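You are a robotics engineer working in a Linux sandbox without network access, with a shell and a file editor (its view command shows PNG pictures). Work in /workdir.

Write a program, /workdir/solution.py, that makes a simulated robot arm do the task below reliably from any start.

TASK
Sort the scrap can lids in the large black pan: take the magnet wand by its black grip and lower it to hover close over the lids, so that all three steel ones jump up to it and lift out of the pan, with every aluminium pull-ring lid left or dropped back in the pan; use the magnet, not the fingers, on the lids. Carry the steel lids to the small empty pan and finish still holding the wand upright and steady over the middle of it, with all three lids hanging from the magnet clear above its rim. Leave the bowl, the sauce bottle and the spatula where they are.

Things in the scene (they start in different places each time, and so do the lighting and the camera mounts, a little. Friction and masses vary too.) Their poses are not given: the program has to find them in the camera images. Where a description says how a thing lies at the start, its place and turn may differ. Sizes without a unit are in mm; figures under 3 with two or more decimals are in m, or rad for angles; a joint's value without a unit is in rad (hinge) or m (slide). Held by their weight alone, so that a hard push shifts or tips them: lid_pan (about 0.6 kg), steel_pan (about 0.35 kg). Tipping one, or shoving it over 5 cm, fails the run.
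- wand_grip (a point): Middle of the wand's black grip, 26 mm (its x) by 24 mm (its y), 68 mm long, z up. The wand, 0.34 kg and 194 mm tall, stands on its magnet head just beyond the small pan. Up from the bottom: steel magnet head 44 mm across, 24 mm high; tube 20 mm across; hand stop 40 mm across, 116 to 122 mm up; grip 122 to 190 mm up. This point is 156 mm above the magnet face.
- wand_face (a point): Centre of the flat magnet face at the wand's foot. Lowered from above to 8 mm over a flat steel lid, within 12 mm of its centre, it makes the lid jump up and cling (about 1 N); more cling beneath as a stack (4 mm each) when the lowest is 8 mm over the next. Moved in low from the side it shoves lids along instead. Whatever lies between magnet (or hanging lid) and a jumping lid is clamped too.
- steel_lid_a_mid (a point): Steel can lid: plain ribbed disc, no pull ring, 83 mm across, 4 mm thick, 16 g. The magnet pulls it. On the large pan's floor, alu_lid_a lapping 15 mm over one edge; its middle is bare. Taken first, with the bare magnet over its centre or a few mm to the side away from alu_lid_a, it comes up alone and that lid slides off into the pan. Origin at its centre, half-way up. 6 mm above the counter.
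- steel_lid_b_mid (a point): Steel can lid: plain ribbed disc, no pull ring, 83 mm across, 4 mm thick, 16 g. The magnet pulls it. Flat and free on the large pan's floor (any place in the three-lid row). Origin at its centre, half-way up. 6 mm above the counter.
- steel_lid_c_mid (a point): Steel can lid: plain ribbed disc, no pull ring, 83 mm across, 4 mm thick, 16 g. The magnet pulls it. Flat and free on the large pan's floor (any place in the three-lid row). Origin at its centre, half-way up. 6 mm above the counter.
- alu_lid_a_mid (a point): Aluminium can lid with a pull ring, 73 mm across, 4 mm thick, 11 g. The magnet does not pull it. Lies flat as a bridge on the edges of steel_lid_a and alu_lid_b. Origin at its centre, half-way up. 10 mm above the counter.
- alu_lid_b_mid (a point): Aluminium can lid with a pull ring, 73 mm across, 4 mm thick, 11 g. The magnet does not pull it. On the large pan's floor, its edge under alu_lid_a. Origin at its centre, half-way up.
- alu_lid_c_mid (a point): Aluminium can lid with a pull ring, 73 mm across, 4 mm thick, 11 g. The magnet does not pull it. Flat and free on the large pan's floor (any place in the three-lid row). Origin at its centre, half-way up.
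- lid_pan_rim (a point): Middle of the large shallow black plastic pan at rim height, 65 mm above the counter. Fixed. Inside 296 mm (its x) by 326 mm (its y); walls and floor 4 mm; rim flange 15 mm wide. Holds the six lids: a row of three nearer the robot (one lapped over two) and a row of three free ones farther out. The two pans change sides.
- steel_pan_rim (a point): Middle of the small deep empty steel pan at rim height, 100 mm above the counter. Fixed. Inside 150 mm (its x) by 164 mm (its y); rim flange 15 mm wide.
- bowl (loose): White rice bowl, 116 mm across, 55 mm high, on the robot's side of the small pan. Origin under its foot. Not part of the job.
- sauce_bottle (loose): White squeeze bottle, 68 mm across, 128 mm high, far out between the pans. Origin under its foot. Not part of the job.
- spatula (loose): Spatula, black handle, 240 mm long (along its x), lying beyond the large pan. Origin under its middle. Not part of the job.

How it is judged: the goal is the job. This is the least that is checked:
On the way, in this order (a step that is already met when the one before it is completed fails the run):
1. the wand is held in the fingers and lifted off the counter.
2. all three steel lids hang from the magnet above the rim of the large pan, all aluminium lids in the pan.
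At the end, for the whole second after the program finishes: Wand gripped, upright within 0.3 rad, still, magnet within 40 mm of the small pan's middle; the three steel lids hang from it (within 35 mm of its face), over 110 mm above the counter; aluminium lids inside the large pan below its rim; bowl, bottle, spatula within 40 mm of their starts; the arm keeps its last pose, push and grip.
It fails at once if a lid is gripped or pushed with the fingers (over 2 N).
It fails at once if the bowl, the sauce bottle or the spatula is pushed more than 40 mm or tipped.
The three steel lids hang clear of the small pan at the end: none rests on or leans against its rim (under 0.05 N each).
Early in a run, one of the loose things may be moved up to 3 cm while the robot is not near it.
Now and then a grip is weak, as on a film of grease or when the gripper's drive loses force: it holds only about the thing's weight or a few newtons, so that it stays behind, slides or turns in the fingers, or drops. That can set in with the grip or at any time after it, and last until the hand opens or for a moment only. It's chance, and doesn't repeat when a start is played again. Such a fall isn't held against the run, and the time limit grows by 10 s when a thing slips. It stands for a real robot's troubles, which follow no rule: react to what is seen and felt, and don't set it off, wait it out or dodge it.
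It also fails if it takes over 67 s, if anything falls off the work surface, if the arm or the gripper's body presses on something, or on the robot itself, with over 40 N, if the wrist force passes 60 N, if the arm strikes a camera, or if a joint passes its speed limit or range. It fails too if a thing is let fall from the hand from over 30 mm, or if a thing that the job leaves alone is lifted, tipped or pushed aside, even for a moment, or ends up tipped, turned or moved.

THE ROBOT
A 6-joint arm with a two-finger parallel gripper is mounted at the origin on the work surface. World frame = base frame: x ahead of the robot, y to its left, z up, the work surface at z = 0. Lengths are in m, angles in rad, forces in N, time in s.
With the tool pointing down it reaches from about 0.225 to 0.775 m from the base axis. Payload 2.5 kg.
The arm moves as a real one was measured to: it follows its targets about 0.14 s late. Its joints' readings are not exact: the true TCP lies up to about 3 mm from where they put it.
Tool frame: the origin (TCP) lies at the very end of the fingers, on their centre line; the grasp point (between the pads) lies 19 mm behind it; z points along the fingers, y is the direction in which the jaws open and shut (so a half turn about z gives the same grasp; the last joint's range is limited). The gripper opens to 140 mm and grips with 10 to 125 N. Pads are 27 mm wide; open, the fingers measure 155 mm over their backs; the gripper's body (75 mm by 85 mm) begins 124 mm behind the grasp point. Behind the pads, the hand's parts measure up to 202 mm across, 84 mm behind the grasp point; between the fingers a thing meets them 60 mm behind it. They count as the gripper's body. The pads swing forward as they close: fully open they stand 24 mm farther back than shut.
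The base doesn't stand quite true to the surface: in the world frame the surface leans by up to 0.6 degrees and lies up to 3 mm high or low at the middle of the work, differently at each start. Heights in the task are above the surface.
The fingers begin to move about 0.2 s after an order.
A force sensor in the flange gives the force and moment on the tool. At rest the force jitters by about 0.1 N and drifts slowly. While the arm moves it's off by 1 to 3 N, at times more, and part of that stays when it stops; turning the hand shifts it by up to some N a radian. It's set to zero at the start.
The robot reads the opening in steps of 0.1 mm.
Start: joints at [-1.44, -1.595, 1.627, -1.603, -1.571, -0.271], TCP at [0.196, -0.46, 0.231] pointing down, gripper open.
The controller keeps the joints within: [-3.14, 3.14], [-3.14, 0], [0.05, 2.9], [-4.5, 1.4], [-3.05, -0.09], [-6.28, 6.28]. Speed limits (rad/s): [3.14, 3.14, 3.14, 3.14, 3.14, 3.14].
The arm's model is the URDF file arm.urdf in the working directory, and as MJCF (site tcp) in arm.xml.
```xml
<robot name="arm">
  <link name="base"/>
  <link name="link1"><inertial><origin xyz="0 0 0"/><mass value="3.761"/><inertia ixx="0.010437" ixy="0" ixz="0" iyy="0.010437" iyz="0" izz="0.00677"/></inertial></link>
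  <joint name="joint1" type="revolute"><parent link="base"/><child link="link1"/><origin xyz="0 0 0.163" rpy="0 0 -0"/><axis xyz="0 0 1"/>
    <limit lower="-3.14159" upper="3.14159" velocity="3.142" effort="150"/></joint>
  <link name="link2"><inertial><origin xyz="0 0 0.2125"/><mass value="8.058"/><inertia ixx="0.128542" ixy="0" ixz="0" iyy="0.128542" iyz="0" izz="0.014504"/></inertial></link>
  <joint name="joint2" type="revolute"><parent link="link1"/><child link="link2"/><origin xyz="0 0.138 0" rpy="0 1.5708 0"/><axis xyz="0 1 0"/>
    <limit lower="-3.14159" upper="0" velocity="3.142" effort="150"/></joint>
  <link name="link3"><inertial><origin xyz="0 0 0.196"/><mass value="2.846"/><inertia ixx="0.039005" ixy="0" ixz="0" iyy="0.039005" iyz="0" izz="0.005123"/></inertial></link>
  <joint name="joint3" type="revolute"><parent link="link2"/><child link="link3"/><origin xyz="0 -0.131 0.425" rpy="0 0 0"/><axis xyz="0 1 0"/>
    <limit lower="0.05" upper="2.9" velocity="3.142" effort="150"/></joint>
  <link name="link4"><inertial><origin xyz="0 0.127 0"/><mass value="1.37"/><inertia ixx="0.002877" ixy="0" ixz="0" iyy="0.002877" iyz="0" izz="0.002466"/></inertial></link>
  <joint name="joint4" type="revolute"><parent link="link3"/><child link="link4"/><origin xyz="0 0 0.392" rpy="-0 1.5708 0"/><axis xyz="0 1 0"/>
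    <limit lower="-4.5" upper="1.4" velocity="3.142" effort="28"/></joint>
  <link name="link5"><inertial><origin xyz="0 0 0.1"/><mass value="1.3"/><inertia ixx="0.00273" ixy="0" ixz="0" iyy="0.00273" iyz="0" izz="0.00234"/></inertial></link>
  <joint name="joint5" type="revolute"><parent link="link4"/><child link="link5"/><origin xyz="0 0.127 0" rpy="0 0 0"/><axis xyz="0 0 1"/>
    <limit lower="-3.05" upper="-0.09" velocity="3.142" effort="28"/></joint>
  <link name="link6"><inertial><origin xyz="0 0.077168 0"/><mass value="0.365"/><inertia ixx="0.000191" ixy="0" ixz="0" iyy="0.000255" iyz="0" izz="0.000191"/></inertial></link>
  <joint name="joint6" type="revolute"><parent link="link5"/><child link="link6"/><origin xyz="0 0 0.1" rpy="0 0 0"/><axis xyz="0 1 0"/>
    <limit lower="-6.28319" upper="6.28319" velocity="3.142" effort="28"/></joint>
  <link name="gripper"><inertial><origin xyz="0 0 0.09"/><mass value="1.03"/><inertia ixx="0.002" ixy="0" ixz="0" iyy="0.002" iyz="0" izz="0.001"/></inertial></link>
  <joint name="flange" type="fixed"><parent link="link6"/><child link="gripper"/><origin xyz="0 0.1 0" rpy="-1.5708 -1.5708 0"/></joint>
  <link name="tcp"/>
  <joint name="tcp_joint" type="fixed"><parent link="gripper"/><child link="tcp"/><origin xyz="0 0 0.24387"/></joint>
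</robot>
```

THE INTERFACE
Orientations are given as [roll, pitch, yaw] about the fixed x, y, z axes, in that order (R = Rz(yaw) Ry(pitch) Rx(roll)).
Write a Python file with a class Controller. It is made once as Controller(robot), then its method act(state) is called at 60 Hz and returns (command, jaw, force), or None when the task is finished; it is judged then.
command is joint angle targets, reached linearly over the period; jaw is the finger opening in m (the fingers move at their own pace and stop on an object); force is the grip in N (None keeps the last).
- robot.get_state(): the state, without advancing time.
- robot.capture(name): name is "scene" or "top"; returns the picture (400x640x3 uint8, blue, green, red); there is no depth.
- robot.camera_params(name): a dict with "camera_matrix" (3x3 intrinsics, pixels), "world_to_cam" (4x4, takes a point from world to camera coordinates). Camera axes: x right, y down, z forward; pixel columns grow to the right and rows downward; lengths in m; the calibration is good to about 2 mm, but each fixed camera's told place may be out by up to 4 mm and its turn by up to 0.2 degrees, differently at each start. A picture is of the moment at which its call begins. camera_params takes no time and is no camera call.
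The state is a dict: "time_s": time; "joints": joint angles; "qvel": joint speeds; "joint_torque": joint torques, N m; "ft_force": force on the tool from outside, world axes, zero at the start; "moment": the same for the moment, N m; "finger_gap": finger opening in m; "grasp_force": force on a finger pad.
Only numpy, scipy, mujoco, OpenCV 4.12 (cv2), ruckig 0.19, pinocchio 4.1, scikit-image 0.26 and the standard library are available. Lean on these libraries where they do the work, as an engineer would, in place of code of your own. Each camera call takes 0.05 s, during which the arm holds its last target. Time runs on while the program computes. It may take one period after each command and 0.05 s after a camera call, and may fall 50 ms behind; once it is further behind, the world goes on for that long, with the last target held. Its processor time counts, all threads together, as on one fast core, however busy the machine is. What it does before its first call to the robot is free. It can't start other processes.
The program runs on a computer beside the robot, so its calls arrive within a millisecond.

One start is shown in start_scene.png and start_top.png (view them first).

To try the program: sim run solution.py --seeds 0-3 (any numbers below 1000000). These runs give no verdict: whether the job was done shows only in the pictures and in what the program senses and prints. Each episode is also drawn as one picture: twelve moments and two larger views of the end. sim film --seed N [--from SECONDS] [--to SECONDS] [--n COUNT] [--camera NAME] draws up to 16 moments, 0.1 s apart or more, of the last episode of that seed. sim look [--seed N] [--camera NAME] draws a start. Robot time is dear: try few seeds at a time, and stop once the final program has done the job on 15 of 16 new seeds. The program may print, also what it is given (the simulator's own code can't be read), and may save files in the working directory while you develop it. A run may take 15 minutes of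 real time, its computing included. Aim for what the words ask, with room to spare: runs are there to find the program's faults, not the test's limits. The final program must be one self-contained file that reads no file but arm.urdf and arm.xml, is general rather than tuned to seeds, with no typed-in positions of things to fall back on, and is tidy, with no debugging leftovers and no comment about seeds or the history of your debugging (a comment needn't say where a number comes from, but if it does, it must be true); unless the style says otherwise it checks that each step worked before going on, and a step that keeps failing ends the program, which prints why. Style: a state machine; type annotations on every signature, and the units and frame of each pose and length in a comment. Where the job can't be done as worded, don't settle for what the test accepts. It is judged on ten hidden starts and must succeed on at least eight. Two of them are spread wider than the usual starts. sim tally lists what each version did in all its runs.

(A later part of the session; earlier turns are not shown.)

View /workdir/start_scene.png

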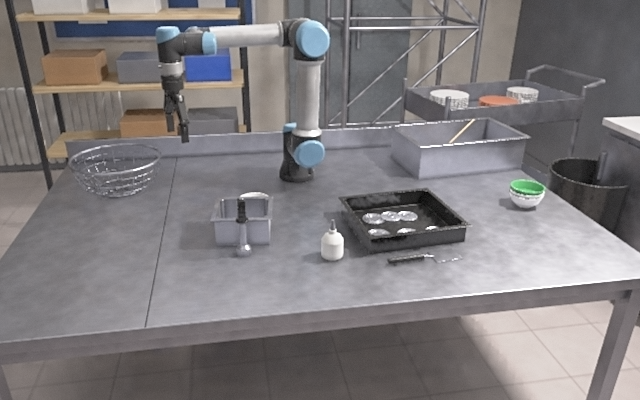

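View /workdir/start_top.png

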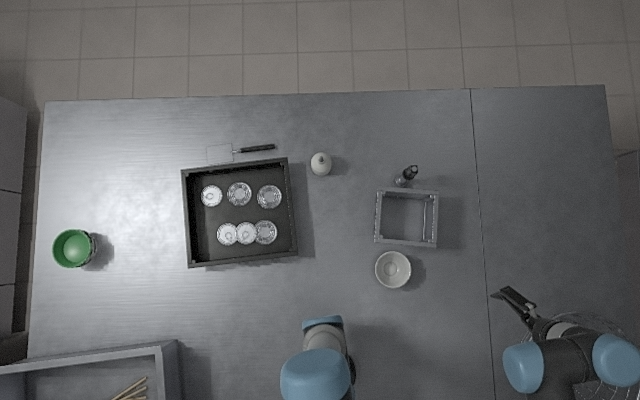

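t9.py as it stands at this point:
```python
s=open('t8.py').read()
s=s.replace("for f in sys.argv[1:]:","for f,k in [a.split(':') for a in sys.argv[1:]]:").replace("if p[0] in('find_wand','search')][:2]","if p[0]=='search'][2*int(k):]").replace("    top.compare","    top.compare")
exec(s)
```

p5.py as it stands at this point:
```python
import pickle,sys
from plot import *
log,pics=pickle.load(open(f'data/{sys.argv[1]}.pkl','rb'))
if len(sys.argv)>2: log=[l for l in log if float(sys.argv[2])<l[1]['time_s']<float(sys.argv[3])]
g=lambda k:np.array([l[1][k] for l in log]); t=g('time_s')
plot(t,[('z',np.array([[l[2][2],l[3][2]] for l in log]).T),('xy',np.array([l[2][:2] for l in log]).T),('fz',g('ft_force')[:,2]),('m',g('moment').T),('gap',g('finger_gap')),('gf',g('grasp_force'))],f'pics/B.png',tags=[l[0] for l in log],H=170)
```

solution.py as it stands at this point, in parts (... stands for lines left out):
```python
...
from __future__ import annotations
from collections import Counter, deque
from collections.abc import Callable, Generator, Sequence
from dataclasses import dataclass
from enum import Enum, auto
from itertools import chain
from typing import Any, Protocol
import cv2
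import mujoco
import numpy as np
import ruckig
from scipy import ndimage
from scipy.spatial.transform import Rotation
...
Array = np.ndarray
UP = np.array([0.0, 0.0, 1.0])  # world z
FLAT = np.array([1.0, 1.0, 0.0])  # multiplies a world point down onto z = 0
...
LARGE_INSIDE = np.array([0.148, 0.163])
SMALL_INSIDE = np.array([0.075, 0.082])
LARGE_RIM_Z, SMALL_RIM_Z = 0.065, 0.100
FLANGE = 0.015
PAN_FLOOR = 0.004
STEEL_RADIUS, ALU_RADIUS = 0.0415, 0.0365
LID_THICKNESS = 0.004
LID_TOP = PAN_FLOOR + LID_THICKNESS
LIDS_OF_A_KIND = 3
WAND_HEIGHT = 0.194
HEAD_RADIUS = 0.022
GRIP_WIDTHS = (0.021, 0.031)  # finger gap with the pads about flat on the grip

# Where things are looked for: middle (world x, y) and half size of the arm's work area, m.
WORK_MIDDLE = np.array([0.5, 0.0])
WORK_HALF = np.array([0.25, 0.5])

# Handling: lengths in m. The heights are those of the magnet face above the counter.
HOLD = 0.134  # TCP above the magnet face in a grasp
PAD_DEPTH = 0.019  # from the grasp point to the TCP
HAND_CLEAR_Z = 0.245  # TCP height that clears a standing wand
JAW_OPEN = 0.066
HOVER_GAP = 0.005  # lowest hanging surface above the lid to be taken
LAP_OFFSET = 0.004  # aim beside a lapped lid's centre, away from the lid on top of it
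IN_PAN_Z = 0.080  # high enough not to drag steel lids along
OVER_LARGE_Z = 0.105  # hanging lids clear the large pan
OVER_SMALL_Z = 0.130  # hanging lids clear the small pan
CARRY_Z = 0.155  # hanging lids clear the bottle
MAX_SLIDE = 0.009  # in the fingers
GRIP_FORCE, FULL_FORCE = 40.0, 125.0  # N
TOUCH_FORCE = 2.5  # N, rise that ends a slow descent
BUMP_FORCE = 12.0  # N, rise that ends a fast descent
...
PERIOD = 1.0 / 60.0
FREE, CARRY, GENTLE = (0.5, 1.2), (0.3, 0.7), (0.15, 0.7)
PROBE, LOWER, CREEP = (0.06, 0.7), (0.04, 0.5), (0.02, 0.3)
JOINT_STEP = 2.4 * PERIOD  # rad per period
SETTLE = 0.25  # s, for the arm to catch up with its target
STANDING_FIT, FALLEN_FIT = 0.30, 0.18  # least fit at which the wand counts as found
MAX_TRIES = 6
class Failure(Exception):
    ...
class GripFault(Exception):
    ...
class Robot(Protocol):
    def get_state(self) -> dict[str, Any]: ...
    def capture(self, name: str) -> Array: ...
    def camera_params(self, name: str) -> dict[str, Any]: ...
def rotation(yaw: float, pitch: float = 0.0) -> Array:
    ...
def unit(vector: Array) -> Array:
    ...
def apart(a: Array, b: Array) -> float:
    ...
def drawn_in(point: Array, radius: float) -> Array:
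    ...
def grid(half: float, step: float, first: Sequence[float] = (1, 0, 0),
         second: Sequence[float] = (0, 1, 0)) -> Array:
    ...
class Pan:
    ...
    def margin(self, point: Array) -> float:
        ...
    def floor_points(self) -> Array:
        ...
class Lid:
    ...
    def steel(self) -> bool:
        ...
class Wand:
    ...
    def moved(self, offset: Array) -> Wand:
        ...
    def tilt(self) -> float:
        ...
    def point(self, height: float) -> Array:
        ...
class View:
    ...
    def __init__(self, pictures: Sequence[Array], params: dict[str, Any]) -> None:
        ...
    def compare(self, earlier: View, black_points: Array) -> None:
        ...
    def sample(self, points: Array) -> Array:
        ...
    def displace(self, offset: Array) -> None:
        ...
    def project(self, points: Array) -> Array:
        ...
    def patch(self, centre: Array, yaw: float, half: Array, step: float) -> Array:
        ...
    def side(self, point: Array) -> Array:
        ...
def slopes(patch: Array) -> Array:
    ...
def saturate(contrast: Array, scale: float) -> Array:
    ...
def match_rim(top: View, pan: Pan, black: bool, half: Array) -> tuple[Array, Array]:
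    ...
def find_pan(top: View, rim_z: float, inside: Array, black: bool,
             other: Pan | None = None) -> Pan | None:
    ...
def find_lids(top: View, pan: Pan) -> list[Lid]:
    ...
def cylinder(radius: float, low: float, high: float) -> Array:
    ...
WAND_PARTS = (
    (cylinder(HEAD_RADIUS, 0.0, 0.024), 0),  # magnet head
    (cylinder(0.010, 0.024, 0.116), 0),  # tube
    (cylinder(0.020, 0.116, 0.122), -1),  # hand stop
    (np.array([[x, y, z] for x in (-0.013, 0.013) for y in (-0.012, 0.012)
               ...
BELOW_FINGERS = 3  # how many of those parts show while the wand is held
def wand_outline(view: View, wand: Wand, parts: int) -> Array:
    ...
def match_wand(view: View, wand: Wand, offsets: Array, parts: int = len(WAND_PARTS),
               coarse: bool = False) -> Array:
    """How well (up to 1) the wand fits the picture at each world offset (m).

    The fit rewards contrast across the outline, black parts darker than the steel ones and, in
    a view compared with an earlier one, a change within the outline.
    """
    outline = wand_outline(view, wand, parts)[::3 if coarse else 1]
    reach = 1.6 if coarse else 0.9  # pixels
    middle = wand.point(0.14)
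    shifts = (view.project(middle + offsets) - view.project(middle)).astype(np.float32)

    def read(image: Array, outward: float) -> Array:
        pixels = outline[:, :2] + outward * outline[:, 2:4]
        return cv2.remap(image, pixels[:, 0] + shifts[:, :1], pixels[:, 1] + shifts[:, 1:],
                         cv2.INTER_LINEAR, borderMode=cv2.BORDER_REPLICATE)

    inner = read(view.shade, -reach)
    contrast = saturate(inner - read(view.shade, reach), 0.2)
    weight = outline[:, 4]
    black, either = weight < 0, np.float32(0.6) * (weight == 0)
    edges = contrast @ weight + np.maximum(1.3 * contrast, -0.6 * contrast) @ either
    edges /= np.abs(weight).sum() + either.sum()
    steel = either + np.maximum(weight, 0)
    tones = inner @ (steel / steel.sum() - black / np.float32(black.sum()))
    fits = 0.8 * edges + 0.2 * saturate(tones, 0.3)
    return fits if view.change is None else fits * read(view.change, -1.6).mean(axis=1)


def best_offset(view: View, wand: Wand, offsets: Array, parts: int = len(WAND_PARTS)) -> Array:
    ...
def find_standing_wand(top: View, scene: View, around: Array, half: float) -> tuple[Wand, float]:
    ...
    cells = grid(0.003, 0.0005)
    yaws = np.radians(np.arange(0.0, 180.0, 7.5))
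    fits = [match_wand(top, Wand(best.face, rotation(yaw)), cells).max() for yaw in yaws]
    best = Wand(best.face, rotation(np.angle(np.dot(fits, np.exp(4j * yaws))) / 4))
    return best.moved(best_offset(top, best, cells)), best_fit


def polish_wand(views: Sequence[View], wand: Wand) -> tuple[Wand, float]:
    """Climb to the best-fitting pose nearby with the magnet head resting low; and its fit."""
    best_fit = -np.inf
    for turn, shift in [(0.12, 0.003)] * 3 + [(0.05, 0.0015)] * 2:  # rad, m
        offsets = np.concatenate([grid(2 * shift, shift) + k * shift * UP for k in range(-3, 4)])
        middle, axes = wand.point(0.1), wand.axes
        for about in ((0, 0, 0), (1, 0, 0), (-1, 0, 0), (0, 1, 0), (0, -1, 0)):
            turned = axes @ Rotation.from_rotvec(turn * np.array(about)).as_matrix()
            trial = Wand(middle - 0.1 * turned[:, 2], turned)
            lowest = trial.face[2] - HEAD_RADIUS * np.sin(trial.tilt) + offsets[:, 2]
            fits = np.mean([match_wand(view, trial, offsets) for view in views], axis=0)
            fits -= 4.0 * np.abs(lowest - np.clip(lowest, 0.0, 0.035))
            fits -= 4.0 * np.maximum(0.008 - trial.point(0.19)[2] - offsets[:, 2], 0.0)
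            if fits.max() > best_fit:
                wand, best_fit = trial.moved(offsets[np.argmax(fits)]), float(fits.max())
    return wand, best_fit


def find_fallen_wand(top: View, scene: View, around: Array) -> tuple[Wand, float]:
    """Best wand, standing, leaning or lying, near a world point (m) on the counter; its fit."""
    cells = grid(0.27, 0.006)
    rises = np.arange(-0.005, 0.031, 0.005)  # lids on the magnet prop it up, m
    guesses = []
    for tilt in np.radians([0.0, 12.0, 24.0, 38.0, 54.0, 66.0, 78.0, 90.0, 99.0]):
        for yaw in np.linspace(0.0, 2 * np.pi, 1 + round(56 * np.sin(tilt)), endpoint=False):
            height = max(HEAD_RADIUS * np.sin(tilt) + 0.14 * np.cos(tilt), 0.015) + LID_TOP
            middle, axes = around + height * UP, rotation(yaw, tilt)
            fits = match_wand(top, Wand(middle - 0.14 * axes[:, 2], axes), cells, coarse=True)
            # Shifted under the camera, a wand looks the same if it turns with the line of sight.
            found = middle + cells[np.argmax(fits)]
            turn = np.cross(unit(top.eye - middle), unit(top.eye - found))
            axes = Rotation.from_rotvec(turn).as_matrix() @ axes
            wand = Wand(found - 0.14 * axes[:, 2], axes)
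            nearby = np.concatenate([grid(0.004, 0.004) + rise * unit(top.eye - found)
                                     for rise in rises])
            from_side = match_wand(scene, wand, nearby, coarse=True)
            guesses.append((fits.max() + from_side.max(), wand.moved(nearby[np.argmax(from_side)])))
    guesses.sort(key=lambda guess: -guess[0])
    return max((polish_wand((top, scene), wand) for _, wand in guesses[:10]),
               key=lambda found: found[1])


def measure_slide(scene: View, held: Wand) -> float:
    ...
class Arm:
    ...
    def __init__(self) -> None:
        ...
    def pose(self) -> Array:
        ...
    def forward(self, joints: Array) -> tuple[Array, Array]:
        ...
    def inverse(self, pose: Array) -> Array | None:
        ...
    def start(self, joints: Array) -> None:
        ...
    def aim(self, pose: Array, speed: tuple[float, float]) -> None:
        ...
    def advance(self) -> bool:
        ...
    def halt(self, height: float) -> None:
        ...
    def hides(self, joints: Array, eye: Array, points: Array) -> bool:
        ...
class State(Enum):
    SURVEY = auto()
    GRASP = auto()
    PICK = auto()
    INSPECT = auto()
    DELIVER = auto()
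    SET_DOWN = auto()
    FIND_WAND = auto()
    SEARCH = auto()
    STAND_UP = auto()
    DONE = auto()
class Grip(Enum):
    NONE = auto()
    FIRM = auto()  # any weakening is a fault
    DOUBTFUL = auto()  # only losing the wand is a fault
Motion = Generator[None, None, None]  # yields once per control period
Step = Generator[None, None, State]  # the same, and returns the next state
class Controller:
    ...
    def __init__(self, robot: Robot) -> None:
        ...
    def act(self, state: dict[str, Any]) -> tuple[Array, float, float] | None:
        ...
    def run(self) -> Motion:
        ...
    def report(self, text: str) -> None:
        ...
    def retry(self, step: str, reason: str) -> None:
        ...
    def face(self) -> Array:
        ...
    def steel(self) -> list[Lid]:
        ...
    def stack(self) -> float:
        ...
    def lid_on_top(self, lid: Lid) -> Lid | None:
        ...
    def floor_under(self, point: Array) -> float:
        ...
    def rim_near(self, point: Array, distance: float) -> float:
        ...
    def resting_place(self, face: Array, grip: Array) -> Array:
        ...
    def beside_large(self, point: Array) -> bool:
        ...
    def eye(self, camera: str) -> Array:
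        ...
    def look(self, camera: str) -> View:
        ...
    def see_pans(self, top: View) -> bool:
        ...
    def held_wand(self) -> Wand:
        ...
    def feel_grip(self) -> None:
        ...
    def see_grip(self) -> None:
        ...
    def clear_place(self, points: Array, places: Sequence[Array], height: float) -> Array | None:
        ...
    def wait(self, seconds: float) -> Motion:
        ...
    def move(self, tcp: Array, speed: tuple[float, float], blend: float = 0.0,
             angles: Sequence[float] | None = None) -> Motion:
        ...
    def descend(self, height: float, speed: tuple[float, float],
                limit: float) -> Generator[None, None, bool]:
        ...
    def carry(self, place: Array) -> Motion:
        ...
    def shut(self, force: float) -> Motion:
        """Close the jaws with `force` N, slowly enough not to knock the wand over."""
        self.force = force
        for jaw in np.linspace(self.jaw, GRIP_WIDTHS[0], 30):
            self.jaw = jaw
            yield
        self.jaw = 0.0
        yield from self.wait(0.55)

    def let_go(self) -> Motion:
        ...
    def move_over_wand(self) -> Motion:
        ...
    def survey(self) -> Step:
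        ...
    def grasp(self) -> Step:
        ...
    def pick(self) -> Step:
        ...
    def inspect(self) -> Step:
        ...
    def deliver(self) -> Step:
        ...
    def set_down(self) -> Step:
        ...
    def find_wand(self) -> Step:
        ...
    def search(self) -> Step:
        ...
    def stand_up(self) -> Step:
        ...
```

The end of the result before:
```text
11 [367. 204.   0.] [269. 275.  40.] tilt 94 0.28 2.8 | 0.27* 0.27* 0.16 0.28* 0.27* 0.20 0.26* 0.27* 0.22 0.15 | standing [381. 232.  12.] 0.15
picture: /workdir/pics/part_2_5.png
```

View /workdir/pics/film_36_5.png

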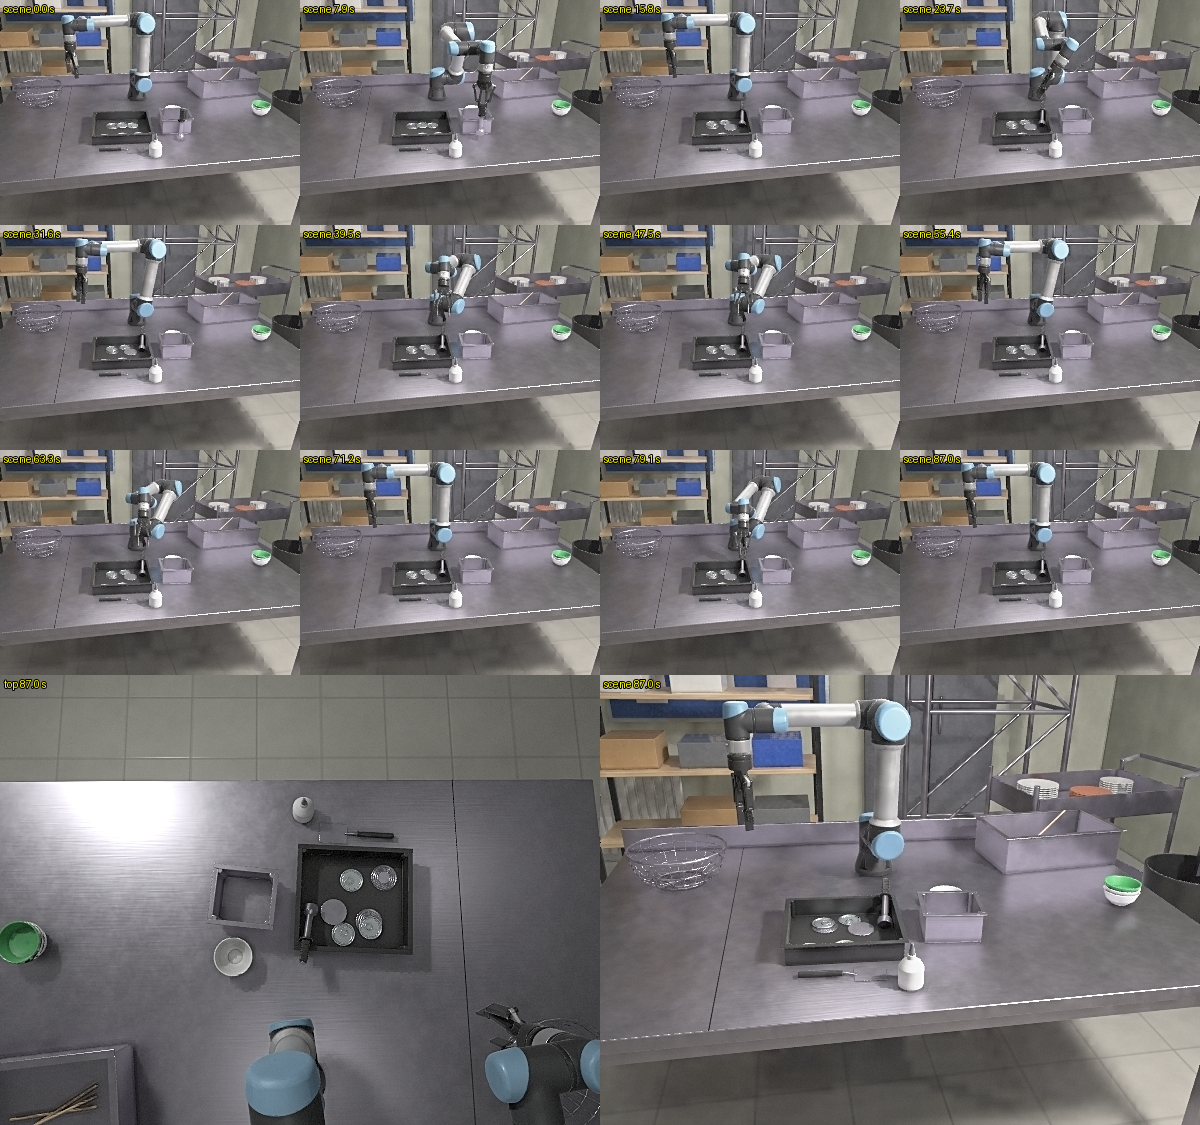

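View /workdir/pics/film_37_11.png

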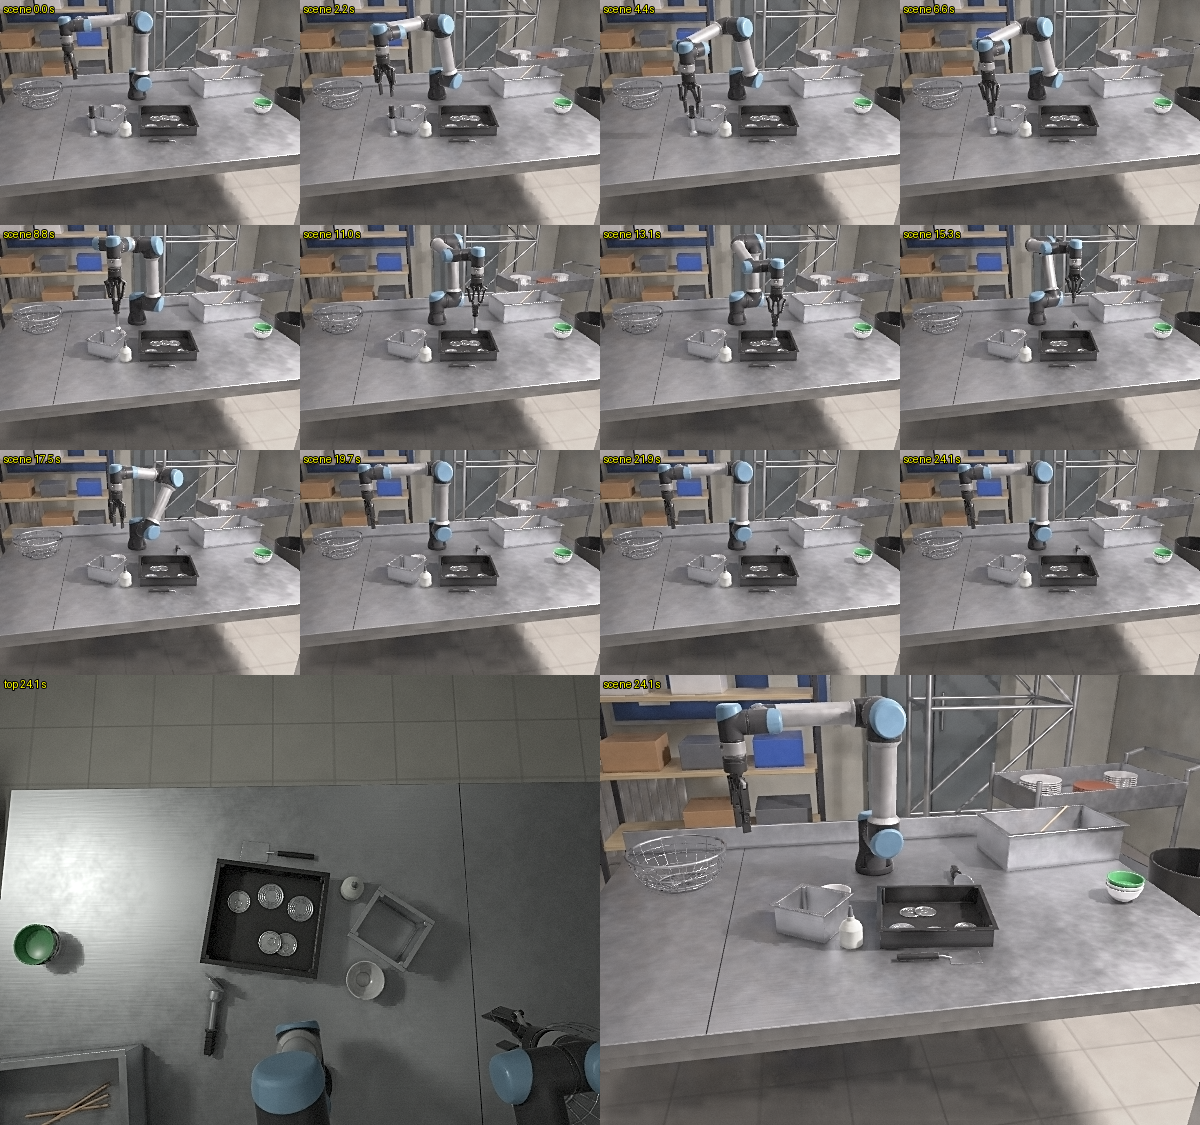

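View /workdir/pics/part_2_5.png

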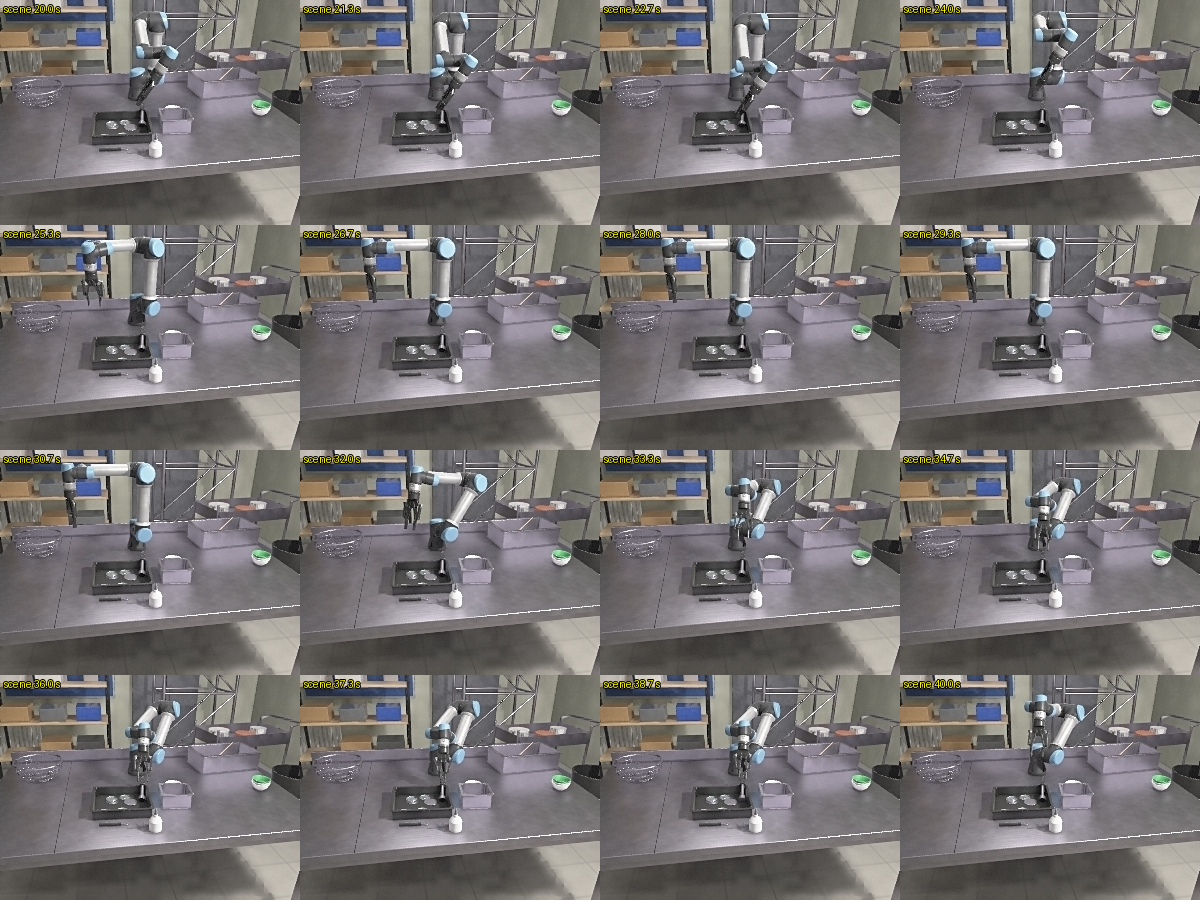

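```bash
cd /workdir; cp drops/5.pkl drops/5c.pkl; sed -i 's/    col=\[\]/    C=Controller.__new__(Controller); C.large=L; C.small=find_pan(mk(pics[0]),SMALL_RIM_Z,SMALL_INSIDE,False,L); C.eye=lambda c:top.eye; g=C.resting_place(w.face,w.point(.158)); print("  grip",w.point(.158)*1e3,g*1e3,"margin",L.margin(g))\n    col=[]/' t8.py; python t9.py 5c:0 5c:1 5c:2 5c:3 5c:4 11:0;  python p5.py ../drops/5c 30 55
```

View /workdir/pics/D.png

View /workdir/pics/B.png

```text
5c [593.  -0.   0.] [ 454. -218.   27.] tilt 96 0.28 2.9 | 0.26* 0.27 0.24* 0.28* 0.24* 0.28 0.24* 0.27* 0.23 0.26 | standing [610. -27.  12.] 0.12
  grip [456. -61.  11.] [455. -60.  26.] margin 0.05333480041120464
5c [593.  -0.   0.] [ 441. -218.   21.] tilt 93 0.29 2.8 | 0.24* 0.29* 0.25* 0.26* 0.24* 0.29 0.24 0.25 0.29* 0.29* | standing [618. -29.  12.] 0.14
  grip [451. -60.  12.] [450. -60.  26.] margin 0.0486525024514472
5c [382. -16.   0.] [531. -42.  60.] tilt 97 0.3 3.0 | 0.30* 0.26 0.30* 0.28 0.25 0.25 0.28 0.23* 0.25 0.25 | standing [403. -16.  12.] 0.28
  grip [377. -17.  40.] [377. -16.  82.] margin -0.028095239989445187
5c [380. -17.   0.] [528. -42.  59.] tilt 97 0.3 2.9 | 0.29* 0.26 0.27 0.25 0.27 0.30* 0.26 0.22* 0.29* 0.24* | standing [403. -19.  12.] 0.27
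  grip [374. -16.  38.] [374. -15.  82.] margin -0.03108631981153806
5c [377. -16.   0.] [531. -43.  62.] tilt 98 0.31 3.0 | 0.30* 0.27 0.31* 0.25 0.28 0.29 0.27 0.24* 0.25 0.28* | standing [402. -18.  12.] 0.28
  grip [377. -17.  40.] [377. -17.  80.] margin -0.02790772993282009
11 [367. 204.   0.] [269. 275.  40.] tilt 94 0.28 2.8 | 0.27* 0.27* 0.16 0.28* 0.27* 0.20 0.26* 0.27* 0.22 0.15 | standing [381. 232.  12.] 0.15
  grip [112. 286.  27.] [111. 287.  22.] margin -0.25198452045288255
```

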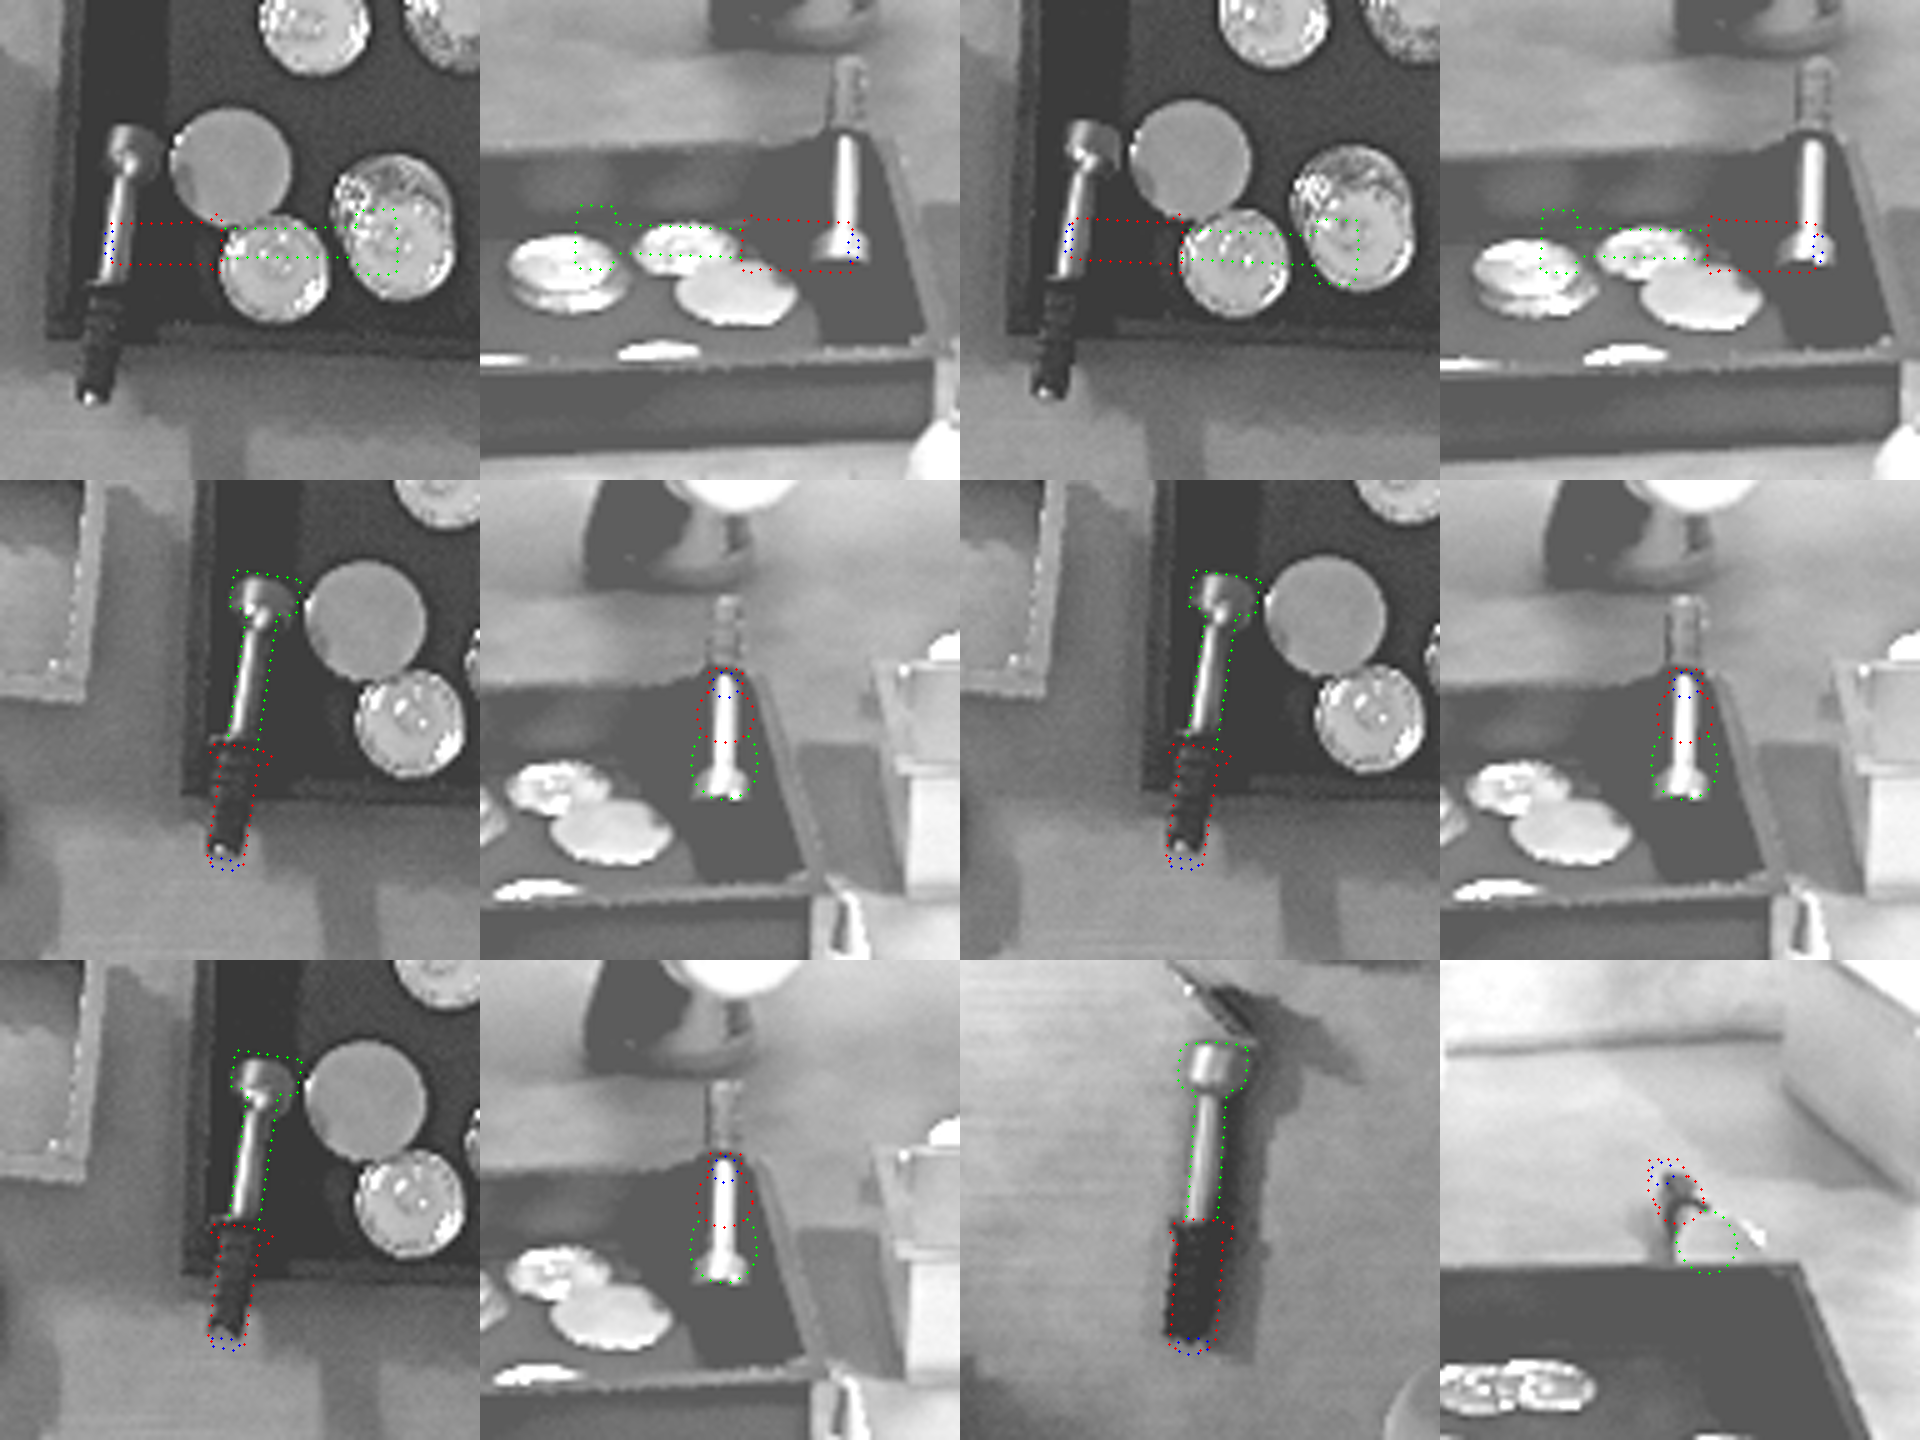

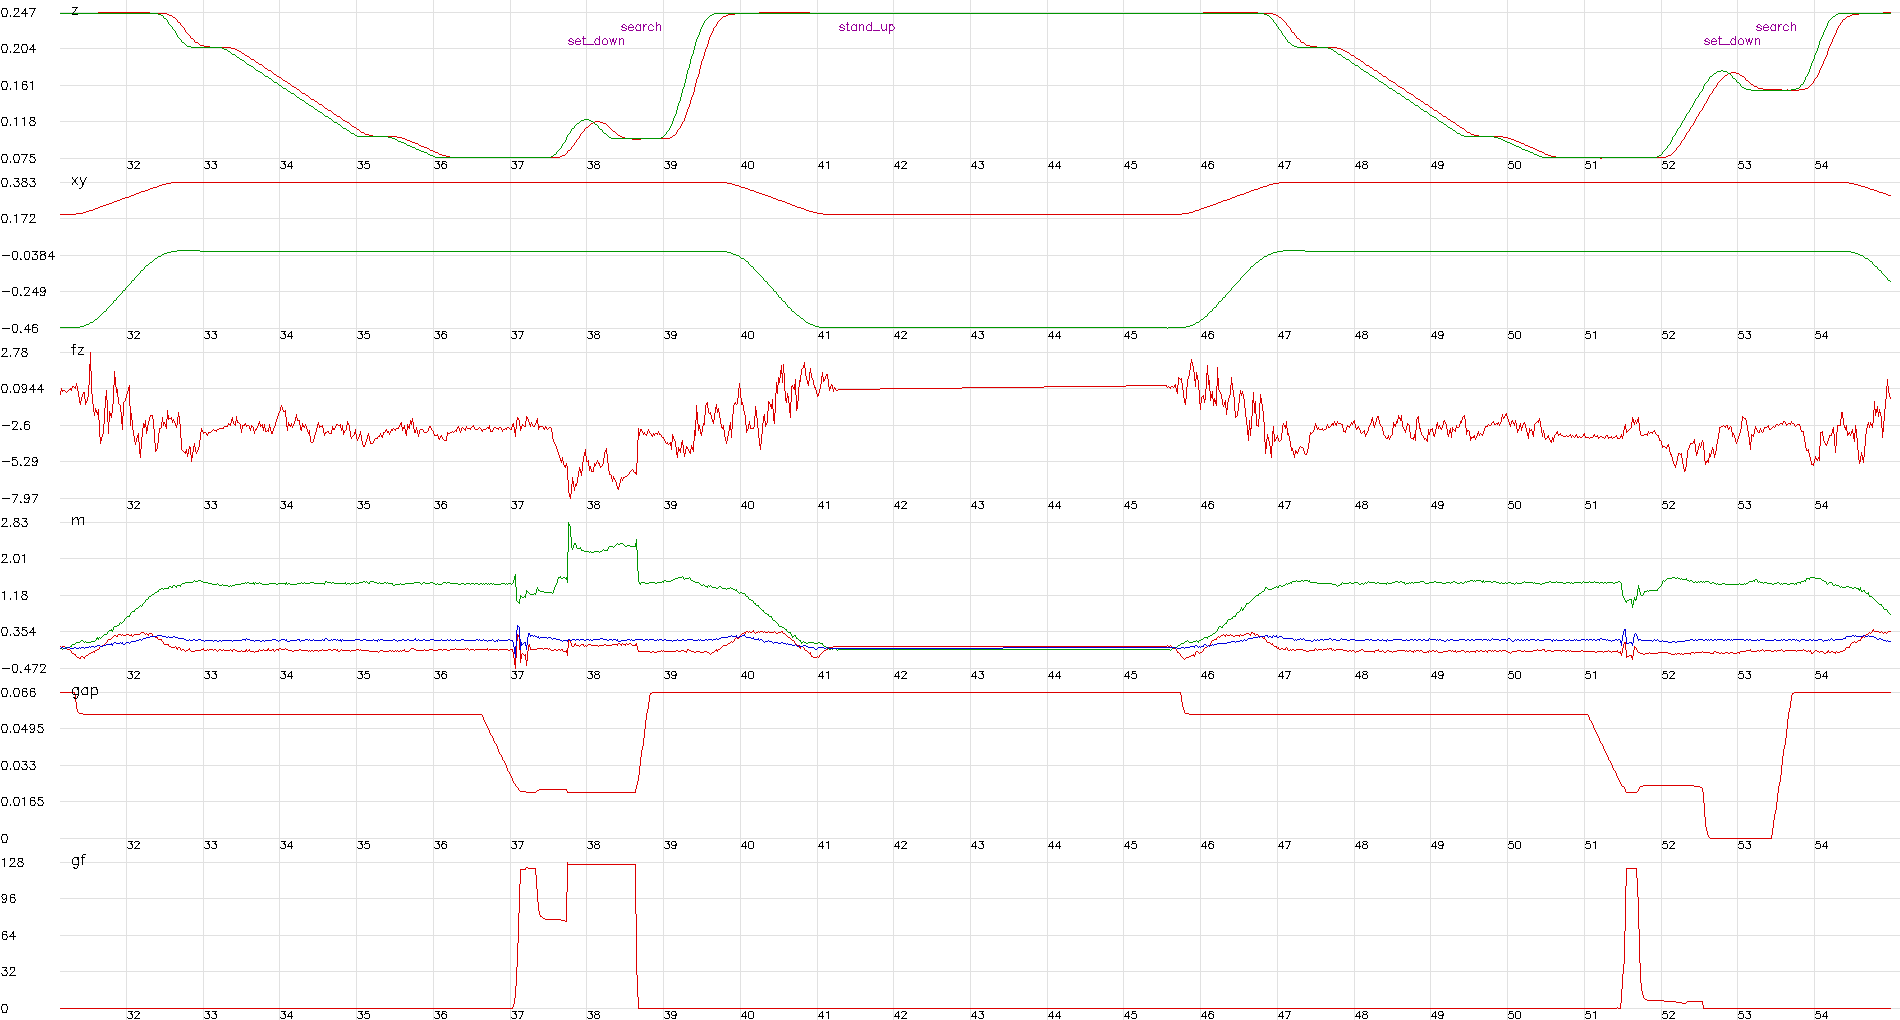

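```bash
cd /workdir; python - <<'E'
s=open('solution.py').read()
s=s.replace('''    return fits if view.change is None else fits * read(view.change, -1.6).mean(axis=1)
''','''    if view.change is not None:
        fits *= np.maximum(read(view.change, -1.6) - 0.6 * read(view.change, 3.0), 0).mean(axis=1)
    return fits
''').replace("a change within the outline.","a change that ends at the outline.")
s=s.replace("def polish_wand(views: Sequence[View], wand: Wand)","def polish_wand(top: View, scene: View, wand: Wand)").replace("polish_wand((top, scene), wand)","polish_wand(top, scene, wand)")
s=s.replace("fits = np.mean([match_wand(view, trial, offsets) for view in views], axis=0)","fits = 0.6 * match_wand(top, trial, offsets) + 0.4 * match_wand(scene, trial, offsets)")
s=s.replace("fits -= 4.0 * np.abs(lowest - np.clip(lowest, 0.0, 0.035))","fits -= 4.0 * np.abs(lowest - np.clip(lowest, 0.0, 0.025))")
s=s.replace("guesses.append((fits.max() + from_side.max(),","guesses.append((0.6 * fits.max() + 0.4 * from_side.max(),\n                           ")
s=s.replace("GRIP_WIDTHS = (0.021, 0.031)  # finger gap with the pads about flat on the grip","GRIP_WIDTHS = (0.017, 0.031)  # finger gap with the pads pressed about flat on the grip")
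s=s.replace("np.linspace(self.jaw, GRIP_WIDTHS[0], 30)","np.linspace(self.jaw, GRIP_WIDTHS[0], 32)")
open('solution.py','w').write(s)
s=open('t8.py').read()
s=s.replace("polish_wand((top, scene), w","polish_wand(top, scene, w")
open('t8.py','w').write(s)
E
mkdir -p drops_old; python t9.py 5c:0 5c:2 5b:0 5b:1 11:0 36:0; cp pics/D.png pics/C.png;  python t8.py 25 29 1 3
python - <<'E'
from solution import *
a=Arm(); a.start(np.array([-1.44,-1.595,1.627,-1.603,-1.571,-.271]))
for p in ([.112,.286,.14,0,-.55],[.112,.286,.14,0,-.3],[.112,.286,.14,0,0],[.3,.45,.14,0,0]): print(a.inverse(np.array(p)))
a.joints[0]=1
for p in ([.112,.286,.14,0,-.55],[.112,.286,.14,0,-.3],[.112,.286,.14,0,0],[.3,.45,.14,0,0]): print(a.inverse(np.array(p)))
E
```

View /workdir/pics/C.png

```text
5c [593.  -0.   0.] [540. -48.  33.] tilt 88 0.17 3.5 | 0.16* 0.17* 0.16* 0.17* 0.14 0.12 0.17* 0.12 0.15* 0.16* | standing [610. -27.  12.] 0.12
  grip [384. -21.  38.] [384. -20.  84.] margin -0.02067994969605272
5c [382. -16.   0.] [532. -41.  23.] tilt 86 0.18 3.7 | 0.17* 0.14* 0.18* 0.17* 0.16* 0.13 0.11 0.13* 0.18* 0.12 | standing [403. -16.  12.] 0.28
  grip [377. -17.  34.] [376. -16.  88.] margin -0.028308833868708527
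5b [580.  -3.   0.] [535. -75.  24.] tilt 71 0.15 3.9 | 0.15* 0.14* 0.15* 0.12 0.14* 0.15* 0.14 0.12 0.12 0.14* | standing [607. -15.  12.] 0.09
  grip [ 398. -135.   75.] [ 398. -135.   76.] margin 0.0016118995461763264
5b [ 410. -133.    0.] [535. -74.  21.] tilt 69 0.14 4.0 | 0.13* 0.13* 0.14* 0.13* 0.13 0.10 0.13* 0.13* 0.10 0.10 | standing [ 416. -109.   12.] 0.23
  grip [ 400. -136.   77.] [ 400. -136.   76.] margin 0.003984590317429787
11 [367. 204.   0.] [269. 275.  43.] tilt 96 0.17 4.1 | 0.17* 0.14* 0.14* 0.11 0.16* 0.14 0.10 0.17* 0.17* 0.17* | standing [381. 232.  12.] 0.15
  grip [112. 287.  27.] [111. 288.  22.] margin -0.2524515609152601
36 [ 524. -381.    0.] [ 606. -420.   26.] tilt 92 0.16 4.2 | 0.16* 0.16* 0.13* 0.16* 0.13* 0.14* 0.15* 0.13* 0.14* 0.16* | standing [ 541. -353.   12.] 0.12
  grip [ 744. -497.   20.] [ 743. -496.   22.] margin -0.43885435673596884
25 [490. 208.   0.] [478. 189.  21.] tilt 2 0.2 4.1 | 0.20* 0.16* 0.19* 0.19* 0.19* 0.19* 0.10 0.16* 0.09 0.09 | standing [478. 185.  12.] 0.45
  grip [479. 184. 179.] [493. 210.  26.] margin 0.071931942675452
29 [573. -35.   0.] [557. -83.  16.] tilt 9 0.18 4.2 | 0.18* 0.15* 0.16* 0.18* 0.15* 0.16* 0.14* 0.16* 0.13* 0.15* | standing [563. -34.  12.] 0.24
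  grip [ 543. -103.  173.] [ 563. -118.   26.] margin -0.19947264785495364
1 [ 408. -356.    0.] [ 489. -377.   21.] tilt 59 0.19 4.1 | 0.16* 0.17* 0.15 0.15* 0.18* 0.12 0.12 0.18* 0.19* 0.13 | standing [ 379. -377.   12.] 0.17
  grip [ 614. -430.  101.] [ 615. -430.  100.] margin -0.021224352506078653
3 [ 596. -334.    0.] [ 579. -343.   17.] tilt 6 0.18 4.0 | 0.18* 0.15 0.14* 0.15* 0.12 0.15 0.16* 0.13 0.13 0.15* | standing [ 598. -337.   12.] 0.35
  grip [ 594. -335.  175.] [ 624. -382.   26.] margin 0.018997812699582534
None
None
None
[ 0.73241943 -1.46379304  1.72622866 -1.83324175 -1.5707936   0.73242311]
[ 1.32994758 -2.09573877  2.38572303 -2.00600471 -2.10319277  1.29028955]
[ 1.04724084 -2.14942398  2.31752948 -1.89235487 -1.82960739  1.02723843]
[ 0.74609309 -2.09519621  2.21543483 -1.69104479 -1.57079363  0.74609676]
[ 0.73242177 -1.46379476  1.72623257 -1.83324401 -1.57079355  0.73242543]
```

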